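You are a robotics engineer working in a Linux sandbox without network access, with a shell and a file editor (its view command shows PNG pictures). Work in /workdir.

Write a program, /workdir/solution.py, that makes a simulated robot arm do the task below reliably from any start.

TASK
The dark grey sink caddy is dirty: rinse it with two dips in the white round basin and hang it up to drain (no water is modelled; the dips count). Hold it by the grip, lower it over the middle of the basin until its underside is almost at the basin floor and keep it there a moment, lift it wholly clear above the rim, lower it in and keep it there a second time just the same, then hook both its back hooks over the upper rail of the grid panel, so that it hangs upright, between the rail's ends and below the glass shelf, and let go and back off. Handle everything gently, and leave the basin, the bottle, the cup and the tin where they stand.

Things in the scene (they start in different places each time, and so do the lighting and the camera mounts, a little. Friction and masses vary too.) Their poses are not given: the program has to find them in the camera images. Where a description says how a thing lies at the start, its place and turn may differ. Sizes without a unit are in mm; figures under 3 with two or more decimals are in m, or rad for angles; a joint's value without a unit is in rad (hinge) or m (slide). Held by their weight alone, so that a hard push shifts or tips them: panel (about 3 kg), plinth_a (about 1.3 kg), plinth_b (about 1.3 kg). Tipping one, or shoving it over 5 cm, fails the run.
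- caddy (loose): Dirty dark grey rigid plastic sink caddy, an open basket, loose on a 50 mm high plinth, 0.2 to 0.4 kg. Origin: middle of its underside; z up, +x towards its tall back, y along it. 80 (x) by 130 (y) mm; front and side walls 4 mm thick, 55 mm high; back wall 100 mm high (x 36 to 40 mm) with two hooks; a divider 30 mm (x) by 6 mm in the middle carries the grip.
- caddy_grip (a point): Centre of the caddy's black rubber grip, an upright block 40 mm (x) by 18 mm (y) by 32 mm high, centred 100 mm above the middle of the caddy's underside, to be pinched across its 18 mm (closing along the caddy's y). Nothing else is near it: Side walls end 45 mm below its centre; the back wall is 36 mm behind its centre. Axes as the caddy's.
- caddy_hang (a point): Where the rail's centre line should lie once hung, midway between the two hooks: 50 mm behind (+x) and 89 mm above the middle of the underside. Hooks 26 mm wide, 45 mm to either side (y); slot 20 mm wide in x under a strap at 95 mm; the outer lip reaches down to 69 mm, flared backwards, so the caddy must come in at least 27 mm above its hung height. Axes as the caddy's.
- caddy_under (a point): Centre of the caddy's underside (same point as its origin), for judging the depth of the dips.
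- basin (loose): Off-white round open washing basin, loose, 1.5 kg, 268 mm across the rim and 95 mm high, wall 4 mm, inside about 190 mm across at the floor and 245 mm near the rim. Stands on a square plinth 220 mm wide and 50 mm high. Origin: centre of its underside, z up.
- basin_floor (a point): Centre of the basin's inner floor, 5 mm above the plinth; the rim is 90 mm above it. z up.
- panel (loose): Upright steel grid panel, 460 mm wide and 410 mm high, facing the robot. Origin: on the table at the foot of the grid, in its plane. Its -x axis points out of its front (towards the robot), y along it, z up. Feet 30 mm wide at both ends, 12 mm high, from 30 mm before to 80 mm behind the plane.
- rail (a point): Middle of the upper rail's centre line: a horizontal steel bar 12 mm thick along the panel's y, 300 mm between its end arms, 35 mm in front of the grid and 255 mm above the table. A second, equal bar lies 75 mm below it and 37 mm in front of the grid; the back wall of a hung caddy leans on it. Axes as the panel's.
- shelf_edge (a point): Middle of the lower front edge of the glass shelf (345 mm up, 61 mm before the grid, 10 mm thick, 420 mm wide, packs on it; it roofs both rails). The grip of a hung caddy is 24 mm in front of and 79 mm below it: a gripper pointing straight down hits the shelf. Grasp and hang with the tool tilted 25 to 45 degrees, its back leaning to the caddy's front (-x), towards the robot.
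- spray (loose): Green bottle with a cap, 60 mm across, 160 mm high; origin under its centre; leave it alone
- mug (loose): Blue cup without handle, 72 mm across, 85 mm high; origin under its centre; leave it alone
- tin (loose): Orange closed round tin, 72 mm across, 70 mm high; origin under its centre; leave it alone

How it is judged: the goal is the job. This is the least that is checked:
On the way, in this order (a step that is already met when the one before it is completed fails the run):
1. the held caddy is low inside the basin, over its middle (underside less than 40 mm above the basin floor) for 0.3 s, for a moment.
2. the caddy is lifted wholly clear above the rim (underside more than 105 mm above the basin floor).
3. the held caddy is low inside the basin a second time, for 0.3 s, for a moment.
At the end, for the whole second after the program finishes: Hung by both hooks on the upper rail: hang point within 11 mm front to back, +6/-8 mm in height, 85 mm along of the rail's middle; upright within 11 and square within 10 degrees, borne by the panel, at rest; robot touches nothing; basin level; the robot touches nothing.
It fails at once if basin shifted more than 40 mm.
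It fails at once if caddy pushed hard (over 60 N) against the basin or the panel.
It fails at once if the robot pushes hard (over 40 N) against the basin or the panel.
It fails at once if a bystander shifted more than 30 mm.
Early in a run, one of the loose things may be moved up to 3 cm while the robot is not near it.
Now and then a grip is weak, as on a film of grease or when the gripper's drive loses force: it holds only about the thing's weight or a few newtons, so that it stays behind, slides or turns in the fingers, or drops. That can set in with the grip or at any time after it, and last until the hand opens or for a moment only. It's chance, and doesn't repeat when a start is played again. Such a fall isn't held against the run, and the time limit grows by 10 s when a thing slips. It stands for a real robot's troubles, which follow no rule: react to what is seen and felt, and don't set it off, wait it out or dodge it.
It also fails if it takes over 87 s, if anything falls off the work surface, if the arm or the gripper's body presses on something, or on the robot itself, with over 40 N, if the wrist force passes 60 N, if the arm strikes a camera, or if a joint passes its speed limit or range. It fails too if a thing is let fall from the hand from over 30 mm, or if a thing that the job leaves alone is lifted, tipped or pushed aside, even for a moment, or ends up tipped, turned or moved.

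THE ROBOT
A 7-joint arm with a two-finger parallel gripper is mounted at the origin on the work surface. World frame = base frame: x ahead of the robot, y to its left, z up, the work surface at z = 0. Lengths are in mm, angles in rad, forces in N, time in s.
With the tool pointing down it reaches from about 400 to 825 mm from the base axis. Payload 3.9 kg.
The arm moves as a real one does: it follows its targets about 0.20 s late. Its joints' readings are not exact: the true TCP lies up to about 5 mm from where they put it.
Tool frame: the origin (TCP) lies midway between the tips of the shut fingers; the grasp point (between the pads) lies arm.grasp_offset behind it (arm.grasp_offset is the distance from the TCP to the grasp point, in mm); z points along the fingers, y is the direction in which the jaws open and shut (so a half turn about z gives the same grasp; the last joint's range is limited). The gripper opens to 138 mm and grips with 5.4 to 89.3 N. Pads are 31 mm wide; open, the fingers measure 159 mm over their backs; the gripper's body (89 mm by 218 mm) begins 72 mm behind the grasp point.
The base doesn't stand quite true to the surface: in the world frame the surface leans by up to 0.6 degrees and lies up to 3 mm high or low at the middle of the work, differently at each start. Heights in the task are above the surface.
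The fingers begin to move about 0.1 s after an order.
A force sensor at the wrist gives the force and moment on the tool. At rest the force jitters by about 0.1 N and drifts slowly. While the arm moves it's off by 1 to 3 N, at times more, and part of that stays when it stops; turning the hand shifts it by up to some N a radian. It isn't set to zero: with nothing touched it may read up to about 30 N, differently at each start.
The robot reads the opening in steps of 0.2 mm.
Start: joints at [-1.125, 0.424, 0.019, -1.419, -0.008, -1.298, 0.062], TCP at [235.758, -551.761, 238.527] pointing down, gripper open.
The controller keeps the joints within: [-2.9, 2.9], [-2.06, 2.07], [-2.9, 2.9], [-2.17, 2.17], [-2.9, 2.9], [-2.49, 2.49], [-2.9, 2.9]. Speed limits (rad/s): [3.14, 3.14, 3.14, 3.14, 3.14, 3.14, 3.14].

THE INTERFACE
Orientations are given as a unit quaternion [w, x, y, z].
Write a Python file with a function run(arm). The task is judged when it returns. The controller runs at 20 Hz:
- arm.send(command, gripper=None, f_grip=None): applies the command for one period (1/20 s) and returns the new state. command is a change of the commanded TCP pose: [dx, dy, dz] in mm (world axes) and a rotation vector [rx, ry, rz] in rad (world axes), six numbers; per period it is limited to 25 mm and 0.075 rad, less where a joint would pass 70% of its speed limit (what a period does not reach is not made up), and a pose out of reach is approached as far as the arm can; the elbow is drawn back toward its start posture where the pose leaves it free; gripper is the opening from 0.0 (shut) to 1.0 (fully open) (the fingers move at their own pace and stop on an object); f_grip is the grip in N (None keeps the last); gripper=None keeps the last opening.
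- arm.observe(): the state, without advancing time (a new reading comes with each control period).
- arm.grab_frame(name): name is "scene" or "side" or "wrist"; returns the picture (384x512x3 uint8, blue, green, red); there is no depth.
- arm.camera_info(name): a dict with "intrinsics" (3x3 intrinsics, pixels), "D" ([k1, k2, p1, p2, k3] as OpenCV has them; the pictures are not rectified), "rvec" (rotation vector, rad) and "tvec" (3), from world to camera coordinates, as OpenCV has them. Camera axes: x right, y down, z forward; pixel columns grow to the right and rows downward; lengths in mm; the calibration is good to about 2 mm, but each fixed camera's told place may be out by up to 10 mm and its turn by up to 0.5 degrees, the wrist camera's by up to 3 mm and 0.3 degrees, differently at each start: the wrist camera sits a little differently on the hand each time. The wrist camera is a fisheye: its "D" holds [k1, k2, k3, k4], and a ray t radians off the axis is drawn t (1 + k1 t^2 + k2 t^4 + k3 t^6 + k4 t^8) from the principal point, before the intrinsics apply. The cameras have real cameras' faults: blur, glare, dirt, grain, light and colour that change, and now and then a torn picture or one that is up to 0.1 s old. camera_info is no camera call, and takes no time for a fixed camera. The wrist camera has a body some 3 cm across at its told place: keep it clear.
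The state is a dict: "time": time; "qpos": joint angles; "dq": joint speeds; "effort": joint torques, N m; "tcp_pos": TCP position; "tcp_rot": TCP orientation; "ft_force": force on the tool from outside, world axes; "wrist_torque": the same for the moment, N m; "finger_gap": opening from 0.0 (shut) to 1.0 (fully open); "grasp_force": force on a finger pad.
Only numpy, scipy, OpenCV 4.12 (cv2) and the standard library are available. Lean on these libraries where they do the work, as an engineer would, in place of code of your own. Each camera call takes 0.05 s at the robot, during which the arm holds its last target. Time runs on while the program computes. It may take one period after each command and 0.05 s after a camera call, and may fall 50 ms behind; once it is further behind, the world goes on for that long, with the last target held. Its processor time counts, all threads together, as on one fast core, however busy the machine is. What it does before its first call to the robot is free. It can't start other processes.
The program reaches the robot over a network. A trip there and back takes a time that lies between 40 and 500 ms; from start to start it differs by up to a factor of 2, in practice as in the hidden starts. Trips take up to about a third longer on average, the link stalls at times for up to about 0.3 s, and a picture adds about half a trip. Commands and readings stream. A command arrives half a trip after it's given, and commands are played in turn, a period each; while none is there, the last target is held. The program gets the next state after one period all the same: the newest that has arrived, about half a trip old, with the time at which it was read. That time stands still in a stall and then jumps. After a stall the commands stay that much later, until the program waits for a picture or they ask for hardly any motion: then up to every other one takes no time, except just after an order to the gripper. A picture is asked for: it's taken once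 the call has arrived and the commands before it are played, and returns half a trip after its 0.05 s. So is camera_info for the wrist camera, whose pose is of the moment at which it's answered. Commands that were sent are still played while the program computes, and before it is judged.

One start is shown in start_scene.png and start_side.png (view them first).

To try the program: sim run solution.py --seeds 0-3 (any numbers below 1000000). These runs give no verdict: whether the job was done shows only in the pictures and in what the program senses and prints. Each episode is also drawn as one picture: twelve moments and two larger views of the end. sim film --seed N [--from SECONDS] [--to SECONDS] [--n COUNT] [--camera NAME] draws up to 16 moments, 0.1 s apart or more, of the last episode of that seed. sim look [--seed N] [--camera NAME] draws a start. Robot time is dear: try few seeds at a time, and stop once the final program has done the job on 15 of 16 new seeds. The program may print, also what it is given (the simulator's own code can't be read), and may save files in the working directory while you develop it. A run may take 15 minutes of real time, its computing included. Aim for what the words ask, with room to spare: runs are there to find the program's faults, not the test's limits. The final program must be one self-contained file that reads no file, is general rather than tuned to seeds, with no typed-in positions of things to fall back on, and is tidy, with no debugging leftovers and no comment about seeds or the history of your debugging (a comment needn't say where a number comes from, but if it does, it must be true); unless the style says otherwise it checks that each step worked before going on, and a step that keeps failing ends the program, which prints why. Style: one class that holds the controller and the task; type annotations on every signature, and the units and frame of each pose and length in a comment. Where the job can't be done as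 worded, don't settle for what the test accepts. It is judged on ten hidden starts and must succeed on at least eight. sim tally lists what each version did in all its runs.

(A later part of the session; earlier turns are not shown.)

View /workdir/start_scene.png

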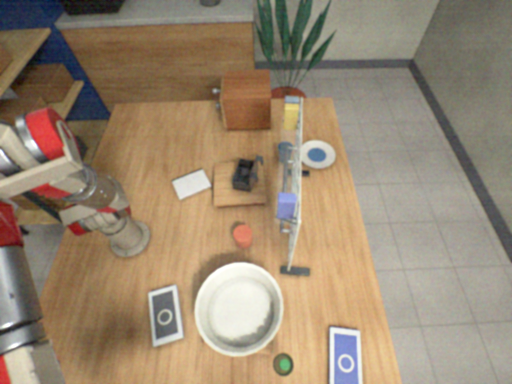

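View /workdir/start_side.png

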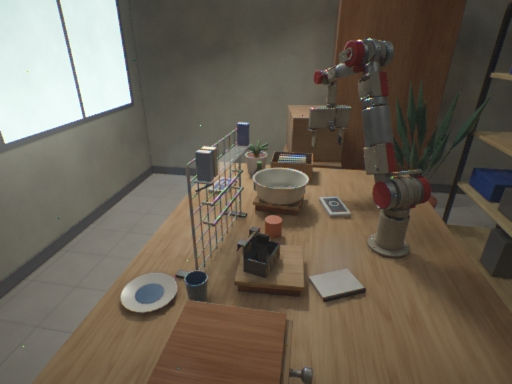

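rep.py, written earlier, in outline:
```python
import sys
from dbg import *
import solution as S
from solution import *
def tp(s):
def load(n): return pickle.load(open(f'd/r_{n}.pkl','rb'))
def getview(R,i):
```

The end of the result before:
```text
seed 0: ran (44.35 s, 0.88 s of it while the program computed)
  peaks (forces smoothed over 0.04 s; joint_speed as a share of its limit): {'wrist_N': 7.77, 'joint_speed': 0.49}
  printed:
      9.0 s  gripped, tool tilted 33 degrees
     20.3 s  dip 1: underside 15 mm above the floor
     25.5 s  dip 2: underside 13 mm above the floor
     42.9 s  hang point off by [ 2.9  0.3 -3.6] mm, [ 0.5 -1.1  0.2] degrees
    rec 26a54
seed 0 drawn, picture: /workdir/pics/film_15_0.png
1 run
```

```bash
cd /workdir; python3 rep.py 26a54; python3 -c "
from rep import *
R=load('26a54')
for c,s in R['states'][::2]:
    if s['time']>35 or 7.5<s['time']<11: print(round(s['time'],2),c[:3],s['tcp_pos']-c[:3],s['ft_force'],s['wrist_torque'],round(s['finger_gap']*138,1),round(s['grasp_force'],1))"
```

View /workdir/pics/film_15_0.png

View /workdir/m.png

```text
0 scene 0.4 
1 side 0.7 
2 wrist 4.6  CADDY [ 470.19 -332.49   47.72   15.61    0.27    0.05] 0.79
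3 wrist 6.5  CADDY [ 470.13 -332.4    47.74   15.38   -0.08    0.48] 0.77
4 wrist 9.0  CADDY [ 473.15 -331.56   47.35   15.73   -1.96    0.67] 0.77 held [  0.26   1.28 -11.63] [-0.3  31.07]
5 wrist 10.4  CADDY [ 473.83 -332.11   72.52   15.93   -2.23    0.9 ] 0.76 held [  0.22   1.7  -11.6 ] [-0.52 30.8 ]
6 wrist 14.7  CADDY [469.9  303.   191.91  -0.1    1.16   0.55] 0.88 held [-4.02  1.75 -7.71] [-0.46 31.88] BASIN [528.17 303.91  50.43   0.     0.02  -0.  ] 0.67
7 wrist 19.8  CADDY [526.04 302.31  69.34  -0.21   0.23   0.31] 0.82 held [-3.91  1.55 -8.5 ] [-0.21 31.95]
8 wrist 22.6  CADDY [528.27 303.89 183.32   0.16  -0.2    0.35] 0.83 held [-4.01  1.41 -8.19] [-0.33 31.75]
9 wrist 25.0  CADDY [526.76 302.99  69.44  -0.1    0.33   0.29] 0.79 held [-3.92  1.49 -8.38] [-0.19 31.98]
10 wrist 27.6  CADDY [528.05 303.84 182.71   0.16  -0.01   0.28] 0.84 held [-3.94  1.39 -8.21] [-0.33 31.91]
11 wrist 30.4  CADDY [516.77  18.95 204.15  -5.93  -0.02   0.39] 0.86 held [-3.74  1.44 -8.76] [-0.38 31.86] PANEL [656.88 -13.57 258.28  -6.08   0.12   0.32] 0.58
12 wrist 33.2  CADDY [562.32  -2.68 207.16  -6.04   0.16   0.46] 0.78 held [-3.75  1.46 -8.77] [-0.39 32.03] PANEL [660.   -17.98 257.52  -6.09   0.26   0.4 ] 0.61
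13 wrist 34.8  CADDY [598.99 -10.08 205.25  -6.2   -0.13   0.26] 0.78 held [-3.83  1.17 -8.46] [-0.26 31.79] PANEL [659.41 -16.12 260.99  -5.95   0.39   0.57] 0.47
14 wrist 37.5  CADDY [608.68 -10.52 177.48  -6.     0.17   0.11] 0.87 held [-3.85  1.13 -8.22] [-0.22 31.96]
15 wrist 42.9  CADDY [614.4  -10.45 167.44  -5.79  -1.13   0.52] 0.50
7.59 [ 476.25 -331.5   138.1 ] [-0.88 -0.23  4.54] [  0.12   6.59 -18.8 ] [-0.22  0.99  0.12] 70.0 0.0
7.67 [ 476.25 -331.5   138.1 ] [-0.54 -0.15  1.95] [ -0.25   6.61 -18.39] [-0.22  0.98  0.12] 70.0 0.0
7.78 [ 476.25 -331.5   138.1 ] [-0.32 -0.48  0.54] [  0.25   6.9  -18.7 ] [-0.22  0.98  0.12] 70.0 0.0
7.88 [ 476.25 -331.5   138.1 ] [ 0.22 -0.98  0.12] [  0.26   6.86 -18.14] [-0.22  0.97  0.12] 70.0 0.0
7.97 [ 476.25 -331.5   138.1 ] [ 0.82 -1.55 -0.07] [ -0.27   6.22 -18.21] [-0.22  0.98  0.12] 70.0 0.0
8.09 [ 476.25 -331.5   138.1 ] [ 1.16 -0.95 -0.16] [  0.05   6.75 -17.79] [-0.21  0.97  0.11] 70.0 0.0
8.18 [ 476.25 -331.5   138.1 ] [ 1.31  0.1  -0.19] [ -0.09   6.72 -17.99] [-0.22  0.98  0.12] 70.0 0.0
8.29 [ 476.25 -331.5   138.1 ] [ 0.98  0.59 -0.31] [ -0.07   6.41 -18.06] [-0.22  0.98  0.12] 70.0 0.0
8.37 [ 476.25 -331.5   138.1 ] [ 0.47  0.29 -0.42] [ -0.28   5.8  -17.98] [-0.23  0.98  0.11] 68.1 0.0
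8.48 [ 476.25 -331.5   138.1 ] [ 0.06  0.27 -0.53] [ -0.14   6.18 -17.71] [-0.22  0.97  0.12] 42.6 0.0
8.57 [ 476.25 -331.5   138.1 ] [-0.16  0.49 -0.57] [ -0.71   2.7  -15.76] [0.22 0.86 0.37] 18.1 4.3
9.02 [ 476.25 -331.5   138.1 ] [-0.53  0.76 -0.7 ] [ -0.03   6.31 -18.24] [-0.21  0.96  0.16] 17.9 44.9
9.12 [ 476.25 -331.5   139.97] [-0.53  0.76 -2.57] [ -0.11   6.07 -18.48] [-0.21  0.95  0.15] 17.9 44.9
9.23 [ 476.25 -331.5   147.1 ] [-0.53  0.75 -9.69] [ -0.16   6.23 -18.33] [-0.21  0.95  0.15] 17.9 44.9
9.33 [ 476.25 -331.5   155.93] [ -0.53   0.76 -18.53] [  0.15   6.33 -18.31] [-0.2   0.91  0.14] 17.9 44.9
9.43 [ 476.25 -331.5   161.89] [ -0.99   1.21 -24.47] [  0.64   5.33 -18.52] [-0.61  0.73 -0.  ] 17.9 44.9
9.53 [ 476.25 -331.5   163.1 ] [ -2.8    3.13 -23.32] [ -0.44   6.87 -22.17] [-0.3   1.37  0.14] 17.9 44.9
9.62 [ 476.25 -331.5   163.1 ] [ -2.9    3.64 -15.62] [  0.53   6.52 -19.65] [-0.28  1.25  0.14] 17.9 44.9
9.72 [ 476.25 -331.5   163.1 ] [-0.95  1.65 -7.6 ] [  0.1    6.24 -20.34] [-0.31  1.16  0.1 ] 17.9 44.9
9.83 [ 476.25 -331.5   163.1 ] [-0.49  0.15 -3.56] [  0.09   6.17 -19.65] [-0.31  1.2   0.1 ] 17.9 44.9
9.91 [ 476.25 -331.5   163.1 ] [-0.39  0.22 -2.19] [ -0.28   6.34 -19.97] [-0.29  1.22  0.12] 17.9 44.9
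10.02 [ 476.25 -331.5   163.1 ] [-0.36  0.36 -1.27] [ -0.63   6.19 -20.1 ] [-0.3   1.24  0.12] 17.9 44.9
10.46 [ 476.25 -331.5   163.1 ] [-0.26  0.05 -0.5 ] [ -0.05   6.21 -19.94] [-0.29  1.23  0.12] 17.9 44.9
10.57 [ 476.25 -331.5   163.99] [-0.26  0.03 -1.37] [ -0.2    6.13 -20.18] [-0.29  1.23  0.11] 17.9 44.9
10.66 [ 476.25 -331.5   169.56] [-0.26  0.03 -6.92] [  0.26   6.15 -20.11] [-0.29  1.23  0.12] 17.9 44.9
10.77 [ 476.25 -331.5   183.56] [ -0.25   0.07 -20.82] [ -0.22   6.35 -20.14] [-0.3   1.24  0.11] 17.9 44.9
10.87 [ 476.36 -330.69  205.26] [ -0.25  -0.24 -40.64] [ -0.39   6.06 -20.7 ] [-0.27  1.19  0.12] 17.9 18.6
10.97 [ 477.12 -325.51  227.69] [ -1.52  -4.91 -57.4 ] [  0.02   6.44 -21.75] [-0.33  1.33  0.11] 17.9 45.0
35.07 [612.23 -10.7  300.33] [-5.25  0.12 -0.06] [  0.95   7.65 -20.08] [0.23 1.25 0.16] 17.9 45.0
35.17 [615.46 -10.59 299.94] [-8.33 -0.06  0.27] [  0.81   7.87 -20.29] [0.24 1.26 0.17] 17.9 45.0
35.27 [616.45 -10.55 299.82] [-8.99 -0.65  0.42] [ -0.91   7.55 -20.78] [0.24 1.46 0.15] 17.9 45.0
35.37 [616.47 -10.55 299.81] [-5.45 -1.    2.13] [  1.57   7.44 -19.06] [0.19 1.2  0.14] 17.9 45.0
35.47 [616.47 -10.55 299.81] [-2.29 -0.31  1.77] [  0.57   7.11 -19.98] [0.24 1.22 0.17] 17.9 45.0
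35.58 [616.47 -10.55 299.81] [-0.91 -0.17  0.77] [  0.94   7.22 -20.09] [0.22 1.27 0.15] 17.9 45.0
35.65 [616.47 -10.55 299.81] [-0.48 -0.11  0.33] [  0.83   7.51 -20.26] [0.23 1.26 0.16] 17.9 45.0
35.77 [616.47 -10.55 299.81] [-0.19 -0.02 -0.03] [  0.67   7.36 -20.06] [0.22 1.27 0.16] 17.9 45.0
35.86 [616.47 -10.55 299.08] [-0.12  0.15  0.51] [  0.29   7.5  -20.08] [0.22 1.28 0.16] 17.9 45.0
35.98 [616.47 -10.55 296.31] [0.03 0.38 3.13] [  0.58   7.2  -19.88] [0.22 1.26 0.16] 17.9 45.0
36.08 [616.47 -10.55 292.81] [0.2  0.57 6.53] [  0.71   7.53 -19.79] [0.22 1.25 0.16] 17.9 45.0
36.17 [616.47 -10.55 289.31] [0.35 0.7  9.94] [  0.9    7.67 -19.63] [0.25 1.25 0.17] 17.9 45.0
36.27 [616.47 -10.55 285.81] [ 1.58  0.43 13.75] [  0.42   7.6  -19.89] [0.21 1.3  0.15] 17.9 45.0
36.37 [616.47 -10.55 282.31] [ 2.91  0.63 15.87] [  0.99   7.25 -19.3 ] [0.23 1.16 0.17] 17.9 45.0
36.45 [616.47 -10.55 278.81] [ 1.33  0.37 14.55] [  0.21   7.34 -20.72] [0.22 1.33 0.16] 17.9 45.0
36.55 [616.47 -10.55 275.4 ] [ 0.84  0.23 13.66] [  1.53   7.54 -19.77] [0.22 1.24 0.15] 17.9 45.0
36.67 [616.47 -10.55 273.21] [ 0.38  0.17 11.08] [  0.67   7.63 -20.49] [0.23 1.28 0.16] 17.9 45.0
36.76 [616.47 -10.55 272.81] [0.2  0.13 8.  ] [  0.64   7.63 -20.04] [0.22 1.27 0.15] 17.9 45.0
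36.87 [616.47 -10.55 272.81] [0.02 0.1  4.17] [  0.65   7.48 -20.09] [0.23 1.25 0.16] 17.9 45.0
36.96 [616.47 -10.55 272.81] [0.26 0.12 2.18] [  1.58   7.93 -19.58] [0.21 1.14 0.16] 17.9 45.0
37.07 [616.47 -10.55 272.81] [0.27 0.09 0.85] [  1.66   7.47 -20.  ] [0.21 1.11 0.16] 17.9 45.0
37.51 [616.47 -10.55 272.81] [ 0.16  0.08 -0.34] [  1.98   7.21 -19.61] [0.2  0.98 0.12] 17.9 45.0
37.62 [616.47 -10.55 272.69] [ 0.15  0.08 -0.28] [  2.12   7.19 -19.51] [0.2  0.97 0.12] 17.9 45.0
37.71 [616.47 -10.55 272.21] [0.13 0.1  0.17] [  2.02   7.27 -19.36] [0.2  0.95 0.11] 17.9 45.0
37.81 [616.47 -10.55 271.61] [0.11 0.09 0.7 ] [  1.85   7.14 -19.24] [0.2  0.94 0.11] 17.9 45.0
37.9 [616.47 -10.55 271.01] [0.07 0.09 1.16] [  1.97   7.1  -18.83] [0.2  0.88 0.1 ] 17.9 45.0
38.01 [616.47 -10.55 270.41] [0.02 0.09 1.41] [  2.3    7.45 -19.41] [0.21 0.89 0.09] 17.9 45.0
38.11 [616.47 -10.55 269.81] [0.02 0.09 1.72] [  2.06   7.24 -19.15] [0.21 0.88 0.09] 17.9 45.0
38.22 [616.47 -10.55 269.21] [-0.04  0.08  1.9 ] [  2.4    6.83 -19.29] [0.2  0.88 0.09] 17.9 45.0
38.3 [616.47 -10.55 268.61] [-0.05  0.08  2.19] [  2.73   7.33 -19.63] [0.21 0.87 0.09] 17.9 45.0
38.41 [616.47 -10.55 268.01] [-0.1   0.06  2.37] [  2.69   6.91 -19.19] [0.21 0.86 0.1 ] 17.9 45.0
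38.51 [616.47 -10.55 267.41] [-0.1   0.07  2.07] [  2.27   7.17 -19.4 ] [0.21 0.85 0.09] 17.9 45.0
38.62 [616.47 -10.55 266.81] [-0.16  0.07  1.77] [  2.     7.46 -19.48] [0.21 0.89 0.1 ] 17.9 45.0
38.71 [616.47 -10.55 266.21] [-0.13  0.07  1.75] [  2.33   7.87 -19.44] [0.22 0.9  0.1 ] 17.9 45.0
38.8 [616.47 -10.55 265.61] [-0.16  0.07  1.73] [  2.39   7.59 -19.5 ] [0.21 0.91 0.1 ] 17.9 45.0
38.91 [616.47 -10.55 265.01] [-0.17  0.08  1.64] [  2.3    7.34 -19.6 ] [0.22 0.91 0.1 ] 17.9 45.0
39.0 [616.47 -10.55 264.41] [-0.19  0.07  1.68] [  1.9    7.65 -19.44] [0.22 0.93 0.11] 17.9 45.0
39.1 [616.47 -10.55 263.81] [-0.19  0.08  1.67] [  1.8    8.19 -19.17] [0.23 0.94 0.13] 17.9 45.0
39.21 [616.47 -10.55 263.21] [-0.21  0.08  1.62] [  1.65   8.01 -19.49] [0.23 0.96 0.12] 17.9 45.0
39.31 [616.47 -10.55 262.61] [-0.22  0.08  1.6 ] [  1.83   7.81 -19.6 ] [0.22 0.98 0.11] 17.9 45.0
39.41 [616.47 -10.55 262.01] [-0.23  0.07  1.6 ] [  1.87   7.76 -19.6 ] [0.22 0.99 0.12] 17.9 45.0
39.5 [616.47 -10.55 261.41] [-0.24  0.08  1.62] [  1.34   7.85 -19.49] [0.23 1.01 0.11] 17.9 45.0
39.62 [616.47 -10.55 260.94] [-0.24  0.07  1.41] [  1.76   7.87 -18.63] [0.24 1.01 0.14] 17.9 45.0
39.71 [616.47 -10.55 260.81] [-0.14  0.03  1.35] [  0.12   7.78 -17.73] [0.29 1.   0.17] 17.9 45.0
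39.81 [616.47 -10.55 260.81] [ 0.04 -0.02  1.18] [ -1.05   7.52 -16.36] [0.31 0.97 0.18] 17.9 45.0
39.91 [616.47 -10.55 262.  ] [ 0.25 -0.05 -0.19] [ -1.55   7.61 -14.78] [0.33 0.89 0.19] 17.9 45.0
40.0 [616.47 -10.55 262.  ] [ 0.34 -0.06 -0.3 ] [ -2.08   7.89 -14.16] [0.34 0.85 0.21] 17.9 45.0
40.11 [616.47 -10.55 262.  ] [ 0.35 -0.09 -0.37] [ -2.76   7.86 -13.47] [0.35 0.83 0.2 ] 17.9 45.0
40.21 [616.47 -10.55 262.  ] [ 0.36 -0.07 -0.38] [ -3.09   7.53 -13.36] [0.32 0.85 0.18] 17.9 45.0
40.32 [616.47 -10.55 262.  ] [ 0.41 -0.08 -0.39] [ -3.09   7.17 -13.32] [0.32 0.83 0.19] 17.9 45.0
40.42 [616.47 -10.55 262.  ] [ 0.46 -0.06 -0.4 ] [ -3.09   7.6  -13.04] [0.31 0.83 0.17] 17.9 45.0
40.51 [616.47 -10.55 262.  ] [ 0.16  0.11 -1.14] [  1.41   7.23 -17.92] [0.18 0.99 0.16] 22.2 0.0
40.61 [616.47 -10.55 262.  ] [ 0.17  0.68 -0.83] [  1.87   8.09 -17.05] [0.21 0.88 0.17] 45.3 0.0
40.71 [616.47 -10.55 262.  ] [-0.46  0.49 -1.58] [  0.69   7.15 -17.98] [0.19 1.03 0.16] 66.0 0.0
40.79 [616.47 -10.55 262.  ] [-0.42  0.38 -1.48] [  0.42   7.9  -18.05] [0.2  1.04 0.17] 69.3 0.0
40.92 [616.27 -10.53 262.32] [-0.03  0.25 -1.64] [  0.93   8.04 -17.38] [0.21 0.98 0.17] 70.0 0.0
41.02 [615.02 -10.39 264.35] [ 1.29  0.04 -3.6 ] [  0.93   7.78 -17.35] [0.21 0.97 0.17] 70.0 0.0
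41.11 [611.88 -10.05 269.45] [ 4.11 -0.42 -9.09] [  0.64   7.71 -18.21] [0.2  1.04 0.16] 70.0 0.0
41.2 [606.84  -9.5  277.62] [  9.05  -0.93 -17.24] [  0.92   8.03 -17.81] [0.21 0.99 0.17] 70.0 0.0
41.31 [600.76  -8.84 287.49] [ 13.65  -1.93 -27.1 ] [  1.76   7.86 -18.76] [0.2  1.   0.16] 70.0 0.0
41.42 [594.48  -8.16 297.69] [ 16.59  -3.39 -32.73] [  1.85   7.56 -18.95] [0.2  0.98 0.16] 70.0 0.0
41.51 [588.19  -7.47 307.89] [ 18.17  -3.97 -36.87] [  0.76   7.64 -18.71] [0.19 1.   0.15] 70.0 0.0
41.61 [581.9   -6.79 318.09] [ 18.21  -3.99 -38.78] [  1.27   6.8  -18.82] [0.18 1.06 0.14] 70.0 0.0
41.71 [575.71  -6.12 328.14] [ 19.91  -3.15 -37.25] [  1.53   7.23 -18.68] [0.21 0.98 0.16] 70.0 0.0
41.82 [570.24  -5.52 337.03] [ 19.44  -2.09 -34.21] [  0.34   7.32 -18.58] [0.2  1.   0.16] 70.0 0.0
41.91 [566.42  -5.11 343.22] [ 17.92  -1.56 -30.63] [  0.78   6.97 -17.67] [0.2  1.   0.16] 70.0 0.0
42.01 [564.58  -4.91 346.2 ] [ 13.88  -1.16 -23.38] [  1.24   7.53 -18.38] [0.19 1.02 0.16] 70.0 0.0
42.1 [564.12  -4.86 346.95] [  9.42  -0.7  -15.65] [  0.51   7.65 -17.76] [0.18 1.01 0.15] 70.0 0.0
42.19 [564.1   -4.85 346.99] [ 5.47 -0.34 -8.97] [  1.55   7.82 -17.84] [0.19 1.   0.16] 70.0 0.0
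42.31 [564.1   -4.85 346.99] [ 2.18 -0.01 -3.8 ] [  0.94   7.19 -17.58] [0.18 1.   0.14] 70.0 0.0
42.39 [564.1   -4.85 346.99] [ 0.96  0.6  -2.1 ] [  0.72   7.72 -17.66] [0.19 1.   0.16] 70.0 0.0
42.49 [564.1   -4.85 346.99] [ 0.28  1.27 -1.26] [  0.89   7.61 -17.66] [0.19 1.   0.17] 70.0 0.0
```

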